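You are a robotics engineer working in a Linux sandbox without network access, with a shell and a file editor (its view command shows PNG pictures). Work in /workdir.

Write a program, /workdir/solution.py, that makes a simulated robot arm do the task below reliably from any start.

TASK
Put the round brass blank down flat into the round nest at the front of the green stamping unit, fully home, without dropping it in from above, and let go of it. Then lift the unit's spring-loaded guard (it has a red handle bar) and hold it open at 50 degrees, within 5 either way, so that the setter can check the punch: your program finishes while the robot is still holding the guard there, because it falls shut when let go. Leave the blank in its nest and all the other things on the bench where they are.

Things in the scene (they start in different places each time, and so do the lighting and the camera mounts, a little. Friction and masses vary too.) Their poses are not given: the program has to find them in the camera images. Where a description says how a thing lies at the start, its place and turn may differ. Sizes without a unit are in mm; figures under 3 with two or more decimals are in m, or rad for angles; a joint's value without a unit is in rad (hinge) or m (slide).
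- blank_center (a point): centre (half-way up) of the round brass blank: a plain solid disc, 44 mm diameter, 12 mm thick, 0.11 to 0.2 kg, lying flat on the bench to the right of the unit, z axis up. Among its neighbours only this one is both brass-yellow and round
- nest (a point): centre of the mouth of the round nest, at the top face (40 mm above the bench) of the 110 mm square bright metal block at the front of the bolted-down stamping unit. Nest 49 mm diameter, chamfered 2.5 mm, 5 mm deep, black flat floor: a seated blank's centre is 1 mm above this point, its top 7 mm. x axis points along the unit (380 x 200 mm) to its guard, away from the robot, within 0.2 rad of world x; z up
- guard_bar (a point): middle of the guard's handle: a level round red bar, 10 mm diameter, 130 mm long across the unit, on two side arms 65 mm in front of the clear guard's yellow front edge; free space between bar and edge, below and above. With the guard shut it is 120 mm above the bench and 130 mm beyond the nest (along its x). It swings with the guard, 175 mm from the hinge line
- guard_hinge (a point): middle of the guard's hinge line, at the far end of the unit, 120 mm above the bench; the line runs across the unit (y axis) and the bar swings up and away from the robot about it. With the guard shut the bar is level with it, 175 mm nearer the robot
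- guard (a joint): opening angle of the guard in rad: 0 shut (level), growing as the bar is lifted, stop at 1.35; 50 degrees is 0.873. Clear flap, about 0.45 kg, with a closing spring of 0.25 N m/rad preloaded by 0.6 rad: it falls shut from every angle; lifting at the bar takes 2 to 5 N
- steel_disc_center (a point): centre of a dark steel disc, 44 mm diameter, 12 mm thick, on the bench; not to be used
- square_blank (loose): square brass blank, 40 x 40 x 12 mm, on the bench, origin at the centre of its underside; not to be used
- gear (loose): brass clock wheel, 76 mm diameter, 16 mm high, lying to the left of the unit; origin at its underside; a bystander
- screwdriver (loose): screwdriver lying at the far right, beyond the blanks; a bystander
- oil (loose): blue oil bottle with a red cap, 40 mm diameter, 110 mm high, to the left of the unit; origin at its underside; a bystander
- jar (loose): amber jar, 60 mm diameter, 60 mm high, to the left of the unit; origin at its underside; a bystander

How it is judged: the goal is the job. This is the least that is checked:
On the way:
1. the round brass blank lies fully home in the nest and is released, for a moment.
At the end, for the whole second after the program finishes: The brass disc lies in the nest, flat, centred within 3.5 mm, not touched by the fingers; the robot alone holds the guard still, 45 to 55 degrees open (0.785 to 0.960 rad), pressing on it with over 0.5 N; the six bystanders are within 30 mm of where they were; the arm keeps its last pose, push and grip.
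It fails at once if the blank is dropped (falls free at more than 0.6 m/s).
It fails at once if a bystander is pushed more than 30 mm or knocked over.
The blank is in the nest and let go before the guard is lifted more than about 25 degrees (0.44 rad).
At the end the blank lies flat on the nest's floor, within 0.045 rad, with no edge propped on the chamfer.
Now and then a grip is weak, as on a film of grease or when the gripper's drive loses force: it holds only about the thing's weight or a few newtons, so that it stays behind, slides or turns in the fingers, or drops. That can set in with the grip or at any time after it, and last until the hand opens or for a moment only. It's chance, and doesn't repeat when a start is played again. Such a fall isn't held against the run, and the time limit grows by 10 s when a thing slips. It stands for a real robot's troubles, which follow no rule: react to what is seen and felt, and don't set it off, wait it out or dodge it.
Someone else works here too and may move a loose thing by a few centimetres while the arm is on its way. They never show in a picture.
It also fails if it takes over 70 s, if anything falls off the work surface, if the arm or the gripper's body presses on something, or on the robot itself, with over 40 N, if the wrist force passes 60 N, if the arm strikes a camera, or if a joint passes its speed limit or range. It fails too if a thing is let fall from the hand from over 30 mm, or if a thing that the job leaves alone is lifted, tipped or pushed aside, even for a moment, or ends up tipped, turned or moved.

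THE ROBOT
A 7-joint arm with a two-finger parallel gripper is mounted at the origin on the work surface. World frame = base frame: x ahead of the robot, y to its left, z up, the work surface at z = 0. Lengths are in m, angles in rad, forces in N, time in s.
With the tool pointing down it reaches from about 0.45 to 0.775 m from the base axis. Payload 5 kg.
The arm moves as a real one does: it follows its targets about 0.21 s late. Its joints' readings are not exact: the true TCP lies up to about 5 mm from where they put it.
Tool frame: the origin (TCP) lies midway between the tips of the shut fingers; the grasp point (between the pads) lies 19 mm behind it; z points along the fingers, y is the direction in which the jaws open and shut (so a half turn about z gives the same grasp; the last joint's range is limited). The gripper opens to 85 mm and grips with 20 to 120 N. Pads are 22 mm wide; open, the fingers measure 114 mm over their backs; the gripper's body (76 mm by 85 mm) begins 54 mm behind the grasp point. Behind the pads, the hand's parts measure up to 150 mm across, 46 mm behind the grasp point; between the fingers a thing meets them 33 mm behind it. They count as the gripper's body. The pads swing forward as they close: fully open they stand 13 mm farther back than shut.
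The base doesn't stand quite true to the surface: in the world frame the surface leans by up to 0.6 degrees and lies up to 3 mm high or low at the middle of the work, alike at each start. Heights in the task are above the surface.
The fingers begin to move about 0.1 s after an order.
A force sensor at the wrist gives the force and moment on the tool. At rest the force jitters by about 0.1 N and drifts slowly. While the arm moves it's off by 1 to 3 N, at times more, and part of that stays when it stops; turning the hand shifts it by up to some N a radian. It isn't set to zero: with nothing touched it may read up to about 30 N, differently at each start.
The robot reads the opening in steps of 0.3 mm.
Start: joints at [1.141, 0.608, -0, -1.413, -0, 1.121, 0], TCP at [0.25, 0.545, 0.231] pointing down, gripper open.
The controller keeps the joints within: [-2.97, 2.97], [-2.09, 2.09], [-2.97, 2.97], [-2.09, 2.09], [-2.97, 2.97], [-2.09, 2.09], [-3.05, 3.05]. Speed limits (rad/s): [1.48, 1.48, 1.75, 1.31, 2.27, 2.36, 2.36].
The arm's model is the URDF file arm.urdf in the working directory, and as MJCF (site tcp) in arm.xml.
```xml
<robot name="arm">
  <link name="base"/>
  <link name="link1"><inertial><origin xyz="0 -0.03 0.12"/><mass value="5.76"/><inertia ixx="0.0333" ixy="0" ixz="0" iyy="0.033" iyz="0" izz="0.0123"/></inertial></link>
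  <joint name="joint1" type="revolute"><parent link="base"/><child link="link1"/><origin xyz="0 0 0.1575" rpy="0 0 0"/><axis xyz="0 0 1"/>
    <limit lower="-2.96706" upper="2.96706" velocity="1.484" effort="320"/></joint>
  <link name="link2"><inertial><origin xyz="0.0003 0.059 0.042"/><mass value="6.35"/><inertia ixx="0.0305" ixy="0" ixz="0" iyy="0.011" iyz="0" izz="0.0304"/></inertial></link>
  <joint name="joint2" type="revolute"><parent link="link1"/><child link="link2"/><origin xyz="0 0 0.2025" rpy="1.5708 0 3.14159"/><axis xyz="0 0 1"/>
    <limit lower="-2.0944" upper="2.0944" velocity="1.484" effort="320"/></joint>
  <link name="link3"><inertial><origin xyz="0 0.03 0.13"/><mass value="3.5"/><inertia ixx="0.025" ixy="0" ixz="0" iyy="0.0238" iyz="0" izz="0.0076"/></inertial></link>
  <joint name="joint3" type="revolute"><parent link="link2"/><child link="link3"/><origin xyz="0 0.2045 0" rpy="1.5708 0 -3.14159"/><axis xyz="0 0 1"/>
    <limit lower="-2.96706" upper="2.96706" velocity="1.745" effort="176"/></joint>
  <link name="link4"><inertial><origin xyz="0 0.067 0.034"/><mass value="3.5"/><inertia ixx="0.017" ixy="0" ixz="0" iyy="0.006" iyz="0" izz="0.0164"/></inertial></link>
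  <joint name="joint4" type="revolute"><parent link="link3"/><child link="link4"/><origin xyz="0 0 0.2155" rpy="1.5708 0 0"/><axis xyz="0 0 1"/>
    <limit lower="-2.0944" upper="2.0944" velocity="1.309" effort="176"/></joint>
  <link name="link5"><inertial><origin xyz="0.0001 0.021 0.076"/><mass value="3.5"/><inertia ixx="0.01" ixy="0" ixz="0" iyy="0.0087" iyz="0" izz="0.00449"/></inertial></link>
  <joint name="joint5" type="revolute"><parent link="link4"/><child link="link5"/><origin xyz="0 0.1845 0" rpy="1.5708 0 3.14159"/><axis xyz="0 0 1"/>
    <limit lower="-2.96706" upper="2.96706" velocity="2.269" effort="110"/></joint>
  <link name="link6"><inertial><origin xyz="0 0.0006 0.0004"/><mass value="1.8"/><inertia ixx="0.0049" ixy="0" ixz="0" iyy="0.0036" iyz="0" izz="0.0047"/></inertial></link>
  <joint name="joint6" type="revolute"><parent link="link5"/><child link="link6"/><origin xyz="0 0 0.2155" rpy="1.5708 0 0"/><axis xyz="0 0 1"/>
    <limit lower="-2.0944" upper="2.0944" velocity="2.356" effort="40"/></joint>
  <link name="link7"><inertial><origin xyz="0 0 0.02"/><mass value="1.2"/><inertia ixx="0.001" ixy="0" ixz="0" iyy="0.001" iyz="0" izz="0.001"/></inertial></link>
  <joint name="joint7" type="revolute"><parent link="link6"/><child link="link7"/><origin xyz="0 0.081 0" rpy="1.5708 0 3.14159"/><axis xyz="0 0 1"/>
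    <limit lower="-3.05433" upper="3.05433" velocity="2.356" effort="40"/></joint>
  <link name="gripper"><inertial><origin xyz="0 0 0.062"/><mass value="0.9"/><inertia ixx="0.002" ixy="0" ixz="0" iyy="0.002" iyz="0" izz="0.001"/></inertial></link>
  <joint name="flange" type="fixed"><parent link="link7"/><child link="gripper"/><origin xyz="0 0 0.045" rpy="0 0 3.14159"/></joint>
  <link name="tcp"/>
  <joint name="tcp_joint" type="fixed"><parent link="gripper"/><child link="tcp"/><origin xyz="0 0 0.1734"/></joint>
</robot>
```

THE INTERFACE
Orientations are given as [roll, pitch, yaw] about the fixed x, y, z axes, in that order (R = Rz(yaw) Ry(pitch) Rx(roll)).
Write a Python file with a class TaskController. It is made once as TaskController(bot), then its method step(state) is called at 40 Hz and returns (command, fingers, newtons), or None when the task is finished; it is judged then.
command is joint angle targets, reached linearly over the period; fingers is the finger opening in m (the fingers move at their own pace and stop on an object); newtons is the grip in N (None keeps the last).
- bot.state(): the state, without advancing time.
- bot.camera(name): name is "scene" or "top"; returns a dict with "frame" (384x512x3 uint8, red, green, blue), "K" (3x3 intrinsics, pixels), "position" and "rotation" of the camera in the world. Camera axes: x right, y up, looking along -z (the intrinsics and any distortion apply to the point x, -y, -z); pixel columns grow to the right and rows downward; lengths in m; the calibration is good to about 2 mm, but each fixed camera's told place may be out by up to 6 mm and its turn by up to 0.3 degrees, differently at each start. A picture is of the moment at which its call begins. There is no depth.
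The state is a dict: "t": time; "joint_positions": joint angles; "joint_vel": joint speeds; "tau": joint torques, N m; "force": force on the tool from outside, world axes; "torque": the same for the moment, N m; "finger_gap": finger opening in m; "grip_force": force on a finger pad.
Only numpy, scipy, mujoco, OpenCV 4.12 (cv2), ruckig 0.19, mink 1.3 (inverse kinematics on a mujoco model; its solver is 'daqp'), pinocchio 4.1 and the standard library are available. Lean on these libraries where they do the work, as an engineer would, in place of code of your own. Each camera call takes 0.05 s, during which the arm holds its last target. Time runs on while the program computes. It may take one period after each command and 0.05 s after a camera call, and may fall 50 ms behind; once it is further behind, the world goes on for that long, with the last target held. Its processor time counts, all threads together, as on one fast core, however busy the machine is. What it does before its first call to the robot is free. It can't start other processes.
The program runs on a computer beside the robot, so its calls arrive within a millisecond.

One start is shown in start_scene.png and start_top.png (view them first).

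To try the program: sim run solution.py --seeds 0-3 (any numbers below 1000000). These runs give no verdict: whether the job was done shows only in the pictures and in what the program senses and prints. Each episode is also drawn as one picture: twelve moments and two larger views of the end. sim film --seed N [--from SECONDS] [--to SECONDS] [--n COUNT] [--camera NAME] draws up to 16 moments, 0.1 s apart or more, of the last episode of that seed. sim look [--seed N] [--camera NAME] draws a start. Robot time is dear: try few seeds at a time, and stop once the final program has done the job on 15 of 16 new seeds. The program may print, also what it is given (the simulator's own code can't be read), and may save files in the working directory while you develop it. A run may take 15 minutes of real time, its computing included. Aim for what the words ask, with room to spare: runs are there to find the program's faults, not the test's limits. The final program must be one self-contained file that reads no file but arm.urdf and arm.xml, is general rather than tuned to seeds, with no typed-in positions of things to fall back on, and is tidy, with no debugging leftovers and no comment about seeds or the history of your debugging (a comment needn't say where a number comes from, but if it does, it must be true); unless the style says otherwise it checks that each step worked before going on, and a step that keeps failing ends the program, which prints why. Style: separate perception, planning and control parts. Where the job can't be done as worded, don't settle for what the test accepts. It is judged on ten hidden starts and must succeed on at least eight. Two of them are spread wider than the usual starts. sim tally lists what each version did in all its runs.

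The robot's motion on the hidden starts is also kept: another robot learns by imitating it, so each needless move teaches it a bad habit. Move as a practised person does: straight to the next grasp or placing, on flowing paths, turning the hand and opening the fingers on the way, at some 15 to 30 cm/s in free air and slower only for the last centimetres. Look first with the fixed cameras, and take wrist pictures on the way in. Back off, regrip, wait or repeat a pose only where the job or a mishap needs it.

View /workdir/start_scene.png

View /workdir/start_top.png

```bash
cd /workdir; ls -la; cat arm.xml; sim --help; nproc; python --version
```

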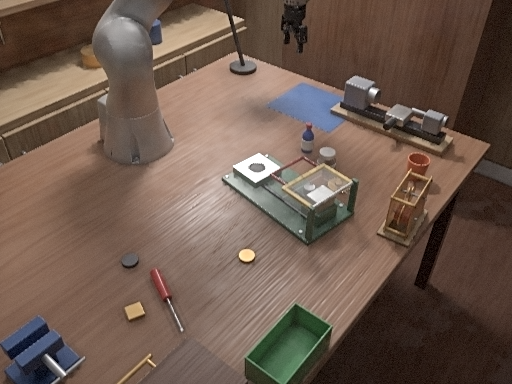

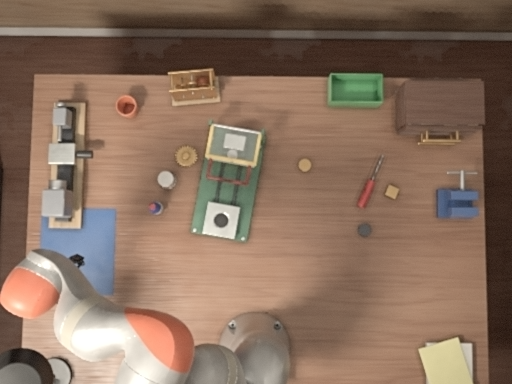

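```text
total 572
drwxr-xr-x  3 agent agent   4096 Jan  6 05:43 .
drwxr-xr-x 23 root  root    4096 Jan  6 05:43 ..
-rw-r--r--  1 agent agent   3293 Jan  1  1970 arm.urdf
-rw-r--r--  1 agent agent   2247 Jan  1  1970 arm.xml
drwxr-xr-x  2 agent agent   4096 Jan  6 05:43 pics
-rw-r--r--  1 agent agent 312709 Jan  1  1970 start_scene.png
-rw-r--r--  1 agent agent 246855 Jan  1  1970 start_top.png
<mujoco model="arm">
  <compiler angle="radian" eulerseq="XYZ"/>
  <worldbody>
    <body name="link1" pos="0 0 0.1575" euler="0 0 0">
      <joint name="joint1" axis="0 0 1" range="-2.96706 2.96706" armature="6.59"/>
      <inertial pos="0 -0.03 0.12" mass="5.76" fullinertia="0.0333 0.033 0.0123 0 0 0"/>
      <body name="link2" pos="0 0 0.2025" euler="1.5708 0 3.14159">
        <joint name="joint2" axis="0 0 1" range="-2.0944 2.0944" armature="6.58"/>
        <inertial pos="0.0003 0.059 0.042" mass="6.35" fullinertia="0.0305 0.011 0.0304 0 0 0"/>
        <body name="link3" pos="0 0.2045 0" euler="1.5708 0 -3.14159">
          <joint name="joint3" axis="0 0 1" range="-2.96706 2.96706" armature="3.12"/>
          <inertial pos="0 0.03 0.13" mass="3.5" fullinertia="0.025 0.0238 0.0076 0 0 0"/>
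          <body name="link4" pos="0 0 0.2155" euler="1.5708 0 0">
            <joint name="joint4" axis="0 0 1" range="-2.0944 2.0944" armature="3.12"/>
            <inertial pos="0 0.067 0.034" mass="3.5" fullinertia="0.017 0.006 0.0164 0 0 0"/>
            <body name="link5" pos="0 0.1845 0" euler="1.5708 0 3.14159">
              <joint name="joint5" axis="0 0 1" range="-2.96706 2.96706" armature="1.76"/>
              <inertial pos="0.0001 0.021 0.076" mass="3.5" fullinertia="0.01 0.0087 0.00449 0 0 0"/>
              <body name="link6" pos="0 0 0.2155" euler="1.5708 0 0">
                <joint name="joint6" axis="0 0 1" range="-2.0944 2.0944" armature="0.512"/>
                <inertial pos="0 0.0006 0.0004" mass="1.8" fullinertia="0.0049 0.0036 0.0047 0 0 0"/>
                <body name="link7" pos="0 0.081 0" euler="1.5708 0 3.14159">
                  <joint name="joint7" axis="0 0 1" range="-3.05433 3.05433" armature="0.504"/>
                  <inertial pos="0 0 0.02" mass="1.2" fullinertia="0.001 0.001 0.001 0 0 0"/>
                  <body name="gripper" pos="0 0 0.045" euler="0 0 3.14159">
                    <inertial pos="0 0 0.062" mass="0.9" diaginertia="0.002 0.002 0.001"/>
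                    <site name="tcp" pos="0 0 0.1734"/>
                  </body>
                </body>
              </body>
            </body>
          </body>
        </body>
      </body>
    </body>
  </worldbody>
</mujoco>usage: sim [-h] {run,look,film,tally} ...

positional arguments:
  {run,look,film,tally}

options:
  -h, --help            show this help message and exit
4
Python 3.13.15
```

```bash
cd /workdir; sim run --help; sim look --help; sim film --help; ls pics; cat arm.urdf | head -5; pip list 2>/dev/null
```

```bash
cd /workdir; python -c "
import cv2
a=cv2.imread('start_scene.png');b=cv2.imread('start_top.png');print(a.shape,b.shape)
cv2.imwrite('/tmp/a.png',cv2.resize(a[120:280,200:380],None,fx=6,fy=6,interpolation=cv2.INTER_CUBIC))
cv2.imwrite('/tmp/b.png',cv2.resize(b[110:260,140:410],None,fx=5,fy=5,interpolation=cv2.INTER_CUBIC))"
```

```text
usage: sim run [-h] [--seeds SEEDS] [--film] program

positional arguments:
  program

options:
  -h, --help     show this help message and exit
  --seeds SEEDS
  --film
usage: sim look [-h] [--seed SEED] [--camera CAMERA]

options:
  -h, --help       show this help message and exit
  --seed SEED
  --camera CAMERA
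usage: sim film [-h] [--seed SEED] [--from START] [--to STOP] [--n N]
                [--camera CAMERA]

options:
  -h, --help       show this help message and exit
  --seed SEED
  --from START
  --to STOP
  --n N
  --camera CAMERA
<robot name="arm">
  <link name="base"/>
  <link name="link1"><inertial><origin xyz="0 -0.03 0.12"/><mass value="5.76"/><inertia ixx="0.0333" ixy="0" ixz="0" iyy="0.033" iyz="0" izz="0.0123"/></inertial></link>
  <joint name="joint1" type="revolute"><parent link="base"/><child link="link1"/><origin xyz="0 0 0.1575" rpy="0 0 0"/><axis xyz="0 0 1"/>
    <limit lower="-2.96706" upper="2.96706" velocity="1.484" effort="320"/></joint>
```

```text
(384, 512, 3) (384, 512, 3)
```

View /tmp/a.png

View /tmp/b.png

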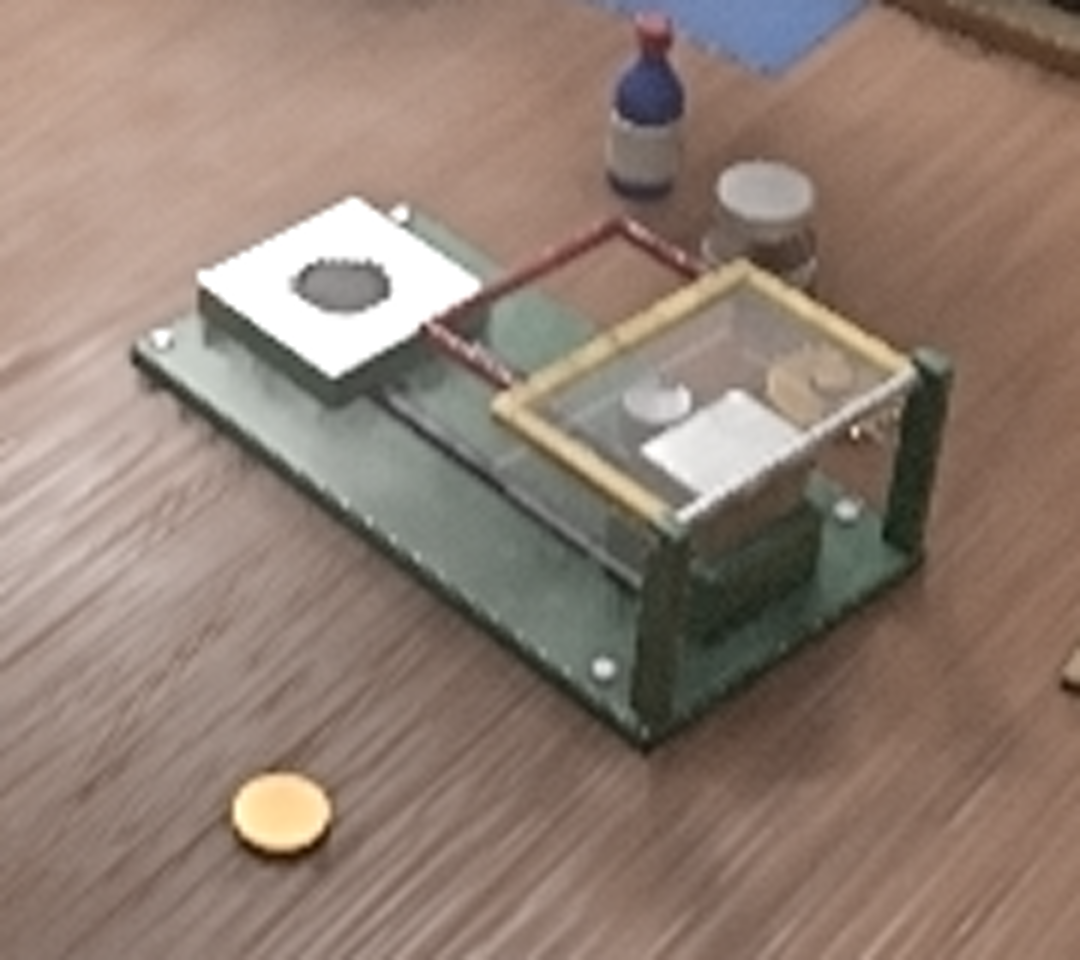

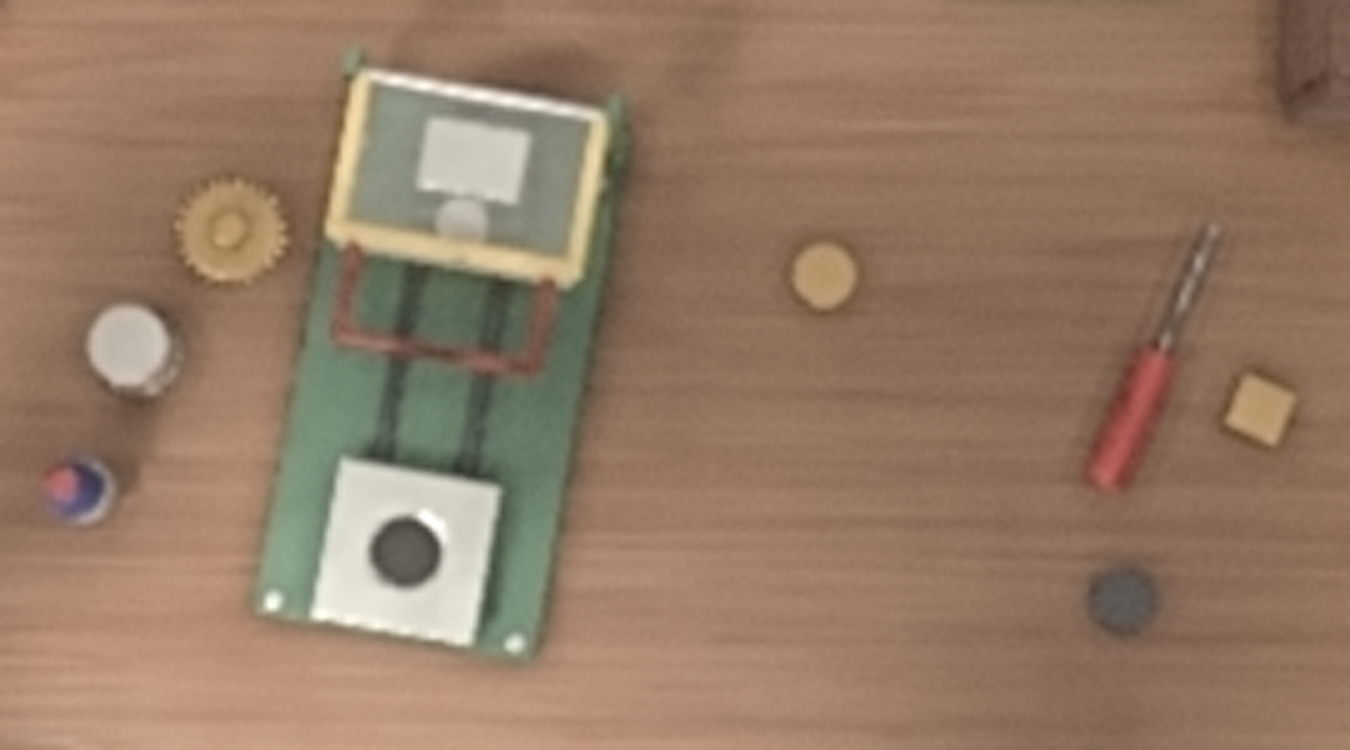

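```bash
cd /workdir; mkdir -p data; cat > probe.py <<'E'
import numpy as np, pickle, os, time
class TaskController:
    def __init__(s, bot):
        s.bot=bot
        d={'state':bot.state(),'top':[bot.camera('top') for _ in range(2)],'scene':[bot.camera('scene') for _ in range(2)]}
        n=len(os.listdir('data'))
        pickle.dump(d,open(f'data/p{int(time.time()*1000)%10**9}_{np.random.randint(1000)}.pkl','wb'))
        print(d['state'])
        for c in('top','scene'): print({k:v for k,v in d[c][0].items() if k!='frame'})
    def step(s,st): return None
E
time sim run probe.py --seeds 0-1; ls data pics
```

```text
seed 0: ran (1.5 s)
  peaks (forces smoothed over 0.04 s; joint_speed as a share of its limit): {'wrist_N': 0.02, 'joint_speed': 0.0}
  printed:
    {'t': 0.0, 'joint_positions': array([ 1.14099701e+00,  6.07798507e-01,  5.74497652e-06, -1.41319844e+00,
           -7.54315081e-08,  1.12059214e+00,  5.61859124e-06]), 'joint_vel': array([-0.0033715 , -0.0015107 , -0.00276227, -0.0001722 ,  0.00166409,
            0.00573036,  0.00055258]), 'tau': array([-2.13219108e-03, -5.81985212e+01, -4.42141460e-01,  2.39118441e+01,
           -6.50603346e-01, -3.06954667e-03,  8.95540715e-03]), 'force': array([ 3.06529058,  5.80216555, -9.712929  ]), 'torque': array([ 0.13648145, -0.17685122, -0.06417324]), 'grip_force': 0.0, 'finger_gap': 0.085312}
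    {'K': array([[523.63592917,   0.        , 249.81297886],
           [  0.        , 523.63592917, 192.12492929],
           [  0.        ,   0.        ,   1.        ]]), 'position': array([0.3754954 , 0.0034078 , 1.84656027]), 'rotation': array([ 0.08642368, -0.00330891, -1.55970103])}
    {'K': array([[494.93087501,   0.        , 254.44550629],
           [  0.        , 494.93087501, 179.9054146 ],
           [  0.        ,   0.        ,   1.        ]]), 'position': array([ 1.22335326, -0.8923699 ,  0.98362447]), 'rotation': array([ 0.90372352, -0.00140094,  0.67033587])}
seed 1: ran (1.5 s)
  peaks (forces smoothed over 0.04 s; joint_speed as a share of its limit): {'wrist_N': 0.02, 'joint_speed': 0.0}
  printed:
    {'t': 0.0, 'joint_positions': array([ 1.14100065e+00,  6.07801843e-01,  6.68832462e-07, -1.41320207e+00,
            9.52791476e-07,  1.12060176e+00, -1.57590871e-06]), 'joint_vel': array([-0.00287884, -0.00025954,  0.00366537,  0.00274232,  0.00208699,
            0.0031731 ,  0.00151778]), 'tau': array([-8.21312768e-04, -5.81887670e+01, -4.37452270e-01,  2.39234553e+01,
           -6.41914446e-01,  6.76741669e-04,  8.80268293e-03]), 'force': array([ 0.83936083, -5.59505978, -2.50632841]), 'torque': array([-0.0572909 ,  0.01635954, -0.06982022]), 'grip_force': 0.0, 'finger_gap': 0.085312}
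    {'K': array([[523.63592917,   0.        , 249.81297886],
           [  0.        , 523.63592917, 192.12492929],
           [  0.        ,   0.        ,   1.        ]]), 'position': array([0.37483077, 0.02402632, 1.82838347]), 'rotation': array([ 0.08909117, -0.0185605 , -1.55647872])}
    {'K': array([[494.93087501,   0.        , 254.44550629],
           [  0.        , 494.93087501, 179.9054146 ],
           [  0.        ,   0.        ,   1.        ]]), 'position': array([ 1.20750465, -0.87162052,  0.98401794]), 'rotation': array([0.87751458, 0.01757991, 0.64035836])}
2 run
data:
p214242391_598.pkl
p214242478_434.pkl

pics:

real	0m2.839s
user	0m0.020s
sys	0m0.008s
```

```bash
cd /workdir; rm data/*; sed -i '/print/d' probe.py; mkdir -p starts; for s in $(seq 0 23); do sim run probe.py --seeds $s >/dev/null; mv data/*.pkl starts/s$s.pkl; done; ls starts pics; python -c "
import pickle,cv2,numpy as np
for c in ('top','scene'):
  ims=[pickle.load(open(f'starts/s{i}.pkl','rb'))[c][0]['frame'][...,::-1] for i in range(24)]
  for k in range(2):
    cv2.imwrite(f'/tmp/{c}{k}.png',np.vstack([np.hstack(ims[k*12+r*4:k*12+r*4+4]) for r in range(3)]))
"
```

View /tmp/top0.png

View /tmp/scene0.png

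```text
pics:

starts:
s0.pkl
s1.pkl
s10.pkl
s11.pkl
s12.pkl
s13.pkl
s14.pkl
s15.pkl
s16.pkl
s17.pkl
s18.pkl
s19.pkl
s2.pkl
s20.pkl
s21.pkl
s22.pkl
s23.pkl
s3.pkl
s4.pkl
s5.pkl
s6.pkl
s7.pkl
s8.pkl
s9.pkl
```

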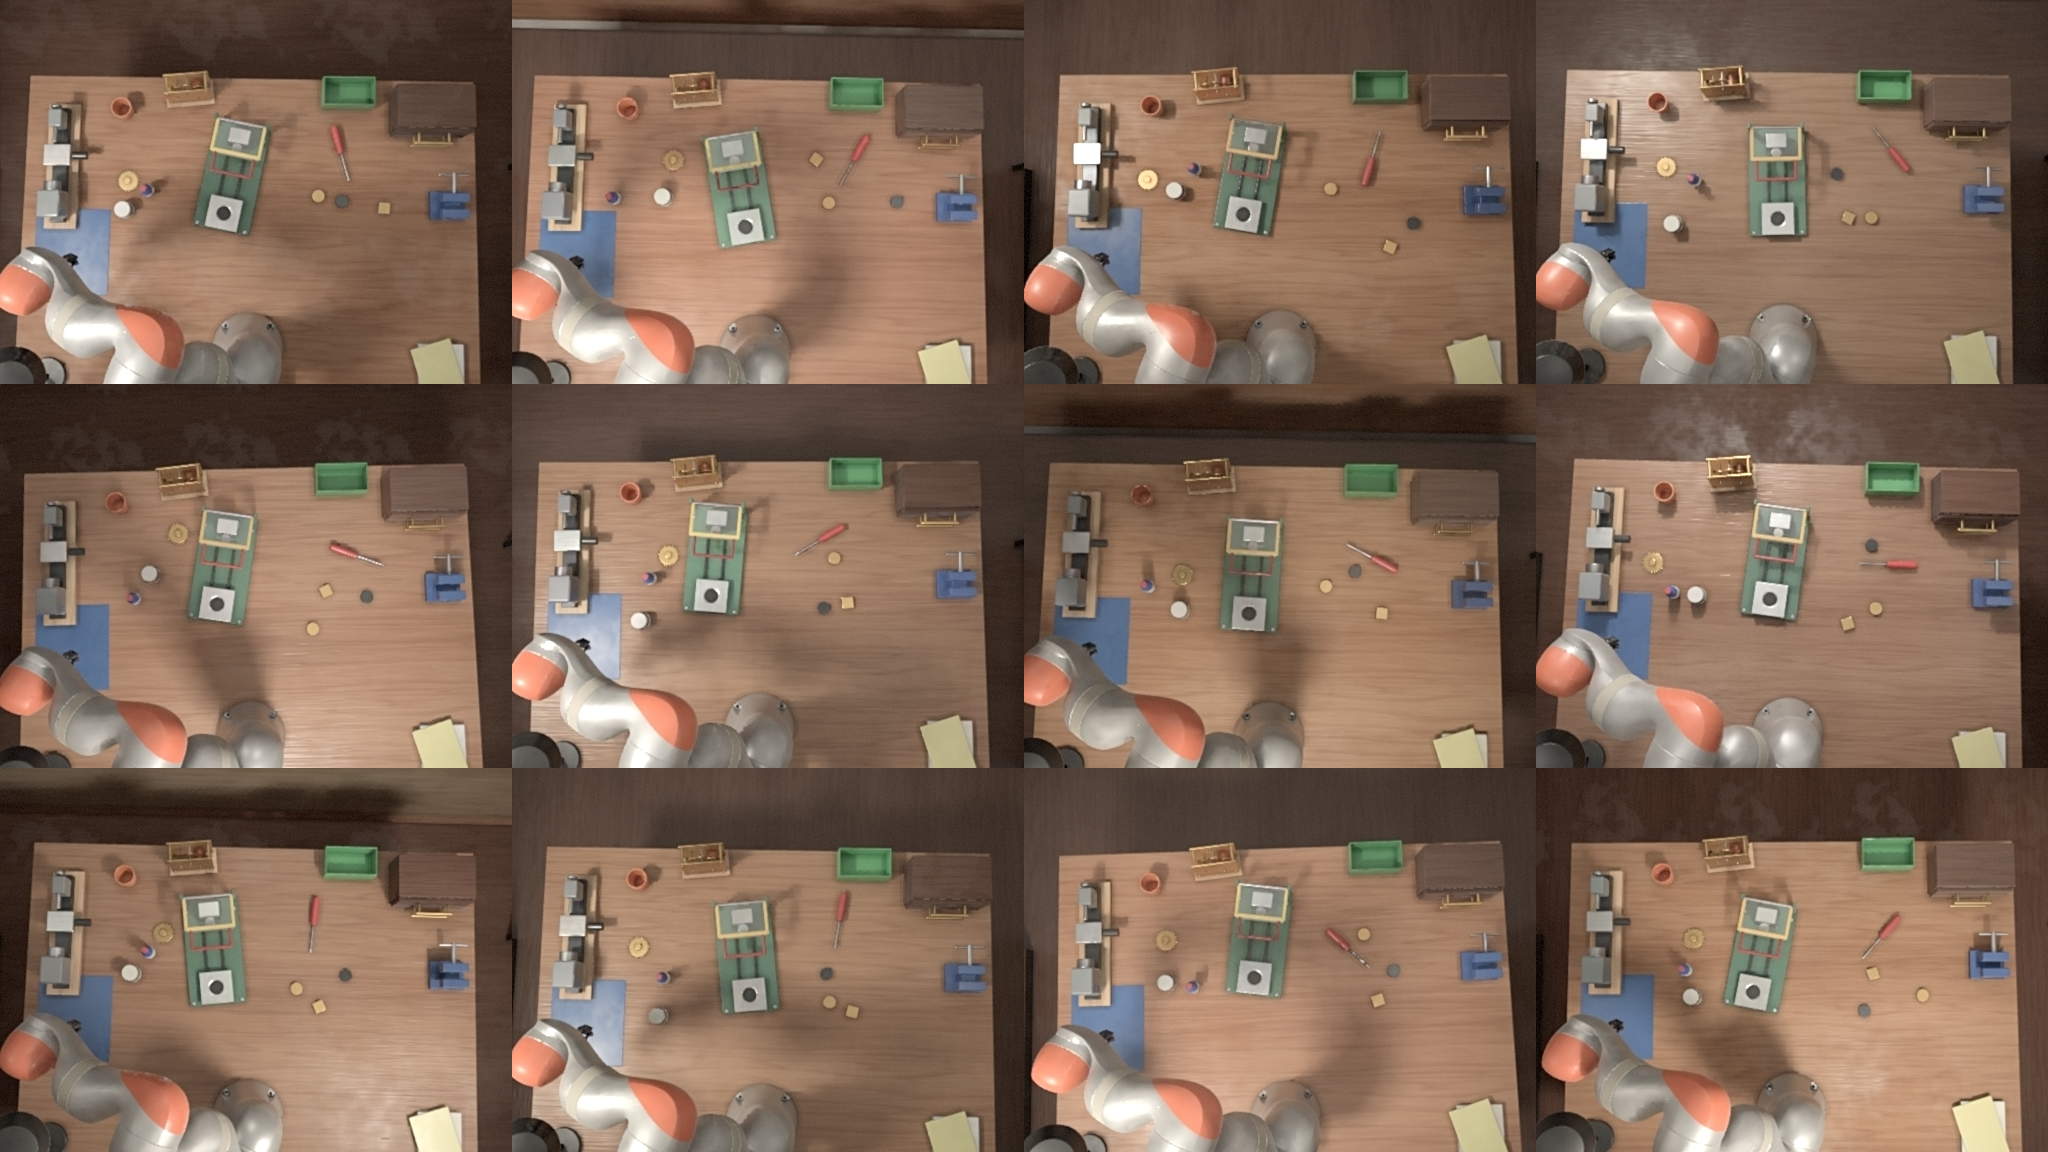

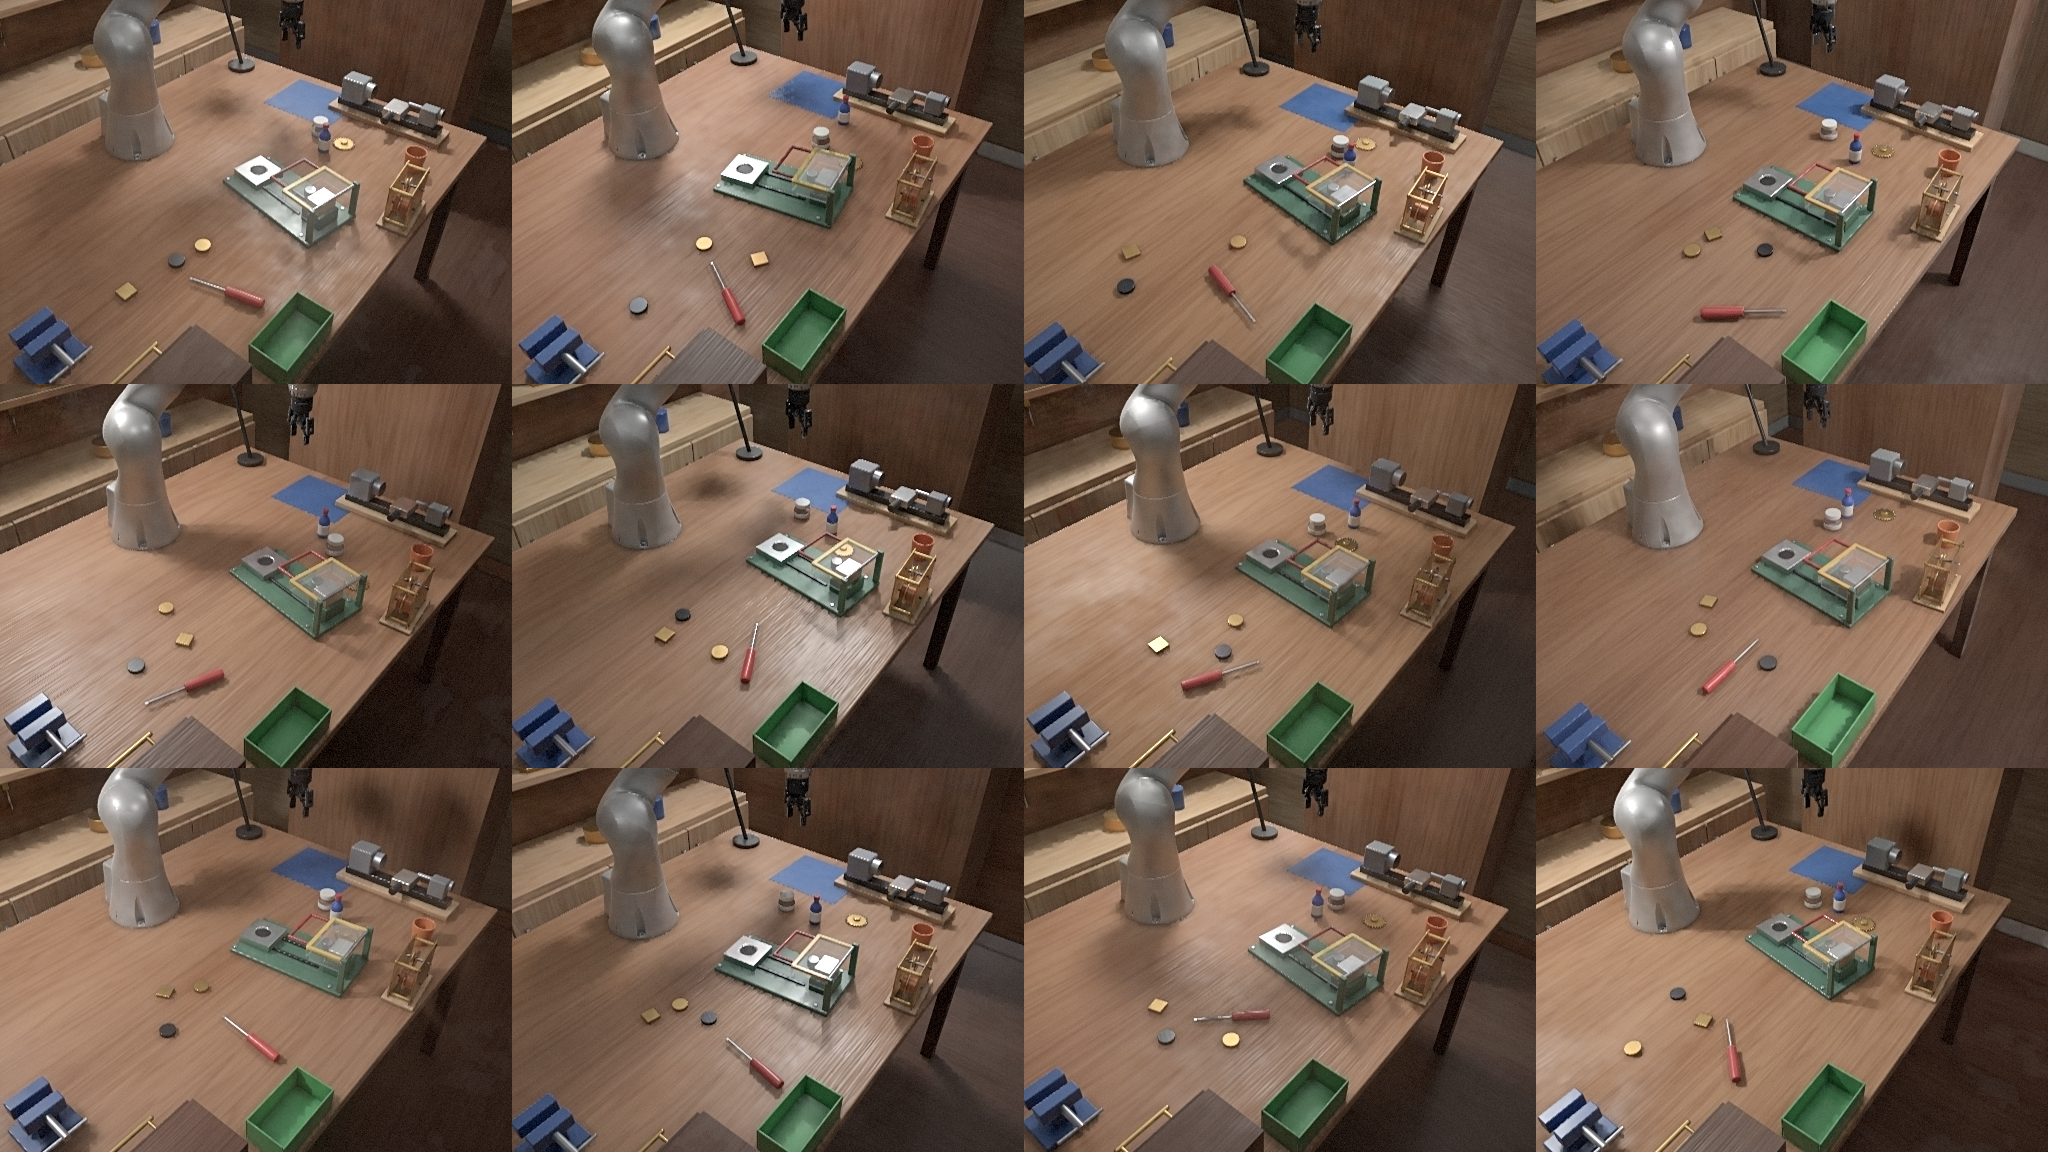

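```bash
cd /workdir; cat > dev.py <<'E'
import pickle,cv2,numpy as np
from scipy.spatial.transform import Rotation as Rot
def load(i): return pickle.load(open(f'starts/s{i}.pkl','rb'))
def proj(c,P):
    R=Rot.from_euler('xyz',c['rotation']).as_matrix()
    q=(np.asarray(P)-c['position'])@R*[1,-1,-1]
    return (q@c['K'].T)[...,:2]/q[...,2:]
def rect(c,x0,x1,y0,y1,z,res=0.001):
    X,Y=np.meshgrid(np.arange(x1,x0,-res),np.arange(y1,y0,-res),indexing='ij')
    uv=proj(c,np.stack([X,Y,0*X+z],-1)).astype('f4')
    return cv2.remap(c['frame'],uv[...,0],uv[...,1],cv2.INTER_CUBIC)
def grid(ims,n):
    ims=list(ims)
    while len(ims)%n: ims.append(0*ims[0])
    return np.vstack([np.hstack(ims[i:i+n]) for i in range(0,len(ims),n)])
E
python -c "
from dev import *
print(load(0)['top'][0].keys())
for cam in ('top','scene'):
  cv2.imwrite(f'/tmp/r{cam}.png',grid([rect(load(i)[cam][0],.3,.85,-.7,.3,.012,.002)[...,::-1] for i in range(24)],4))
d=load(0);print(np.std(d['top'][0]['frame']*1.-d['top'][1]['frame'],axis=(0,1))/1.414,np.std(d['scene'][0]['frame']*1.-d['scene'][1]['frame'],axis=(0,1))/1.414)
"
```

View /tmp/rtop.png

View /tmp/rscene.png

```text
dict_keys(['frame', 'K', 'position', 'rotation'])
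[1.79976738 1.81139862 1.81388753] [2.68101339 2.696408   2.69711092]
```

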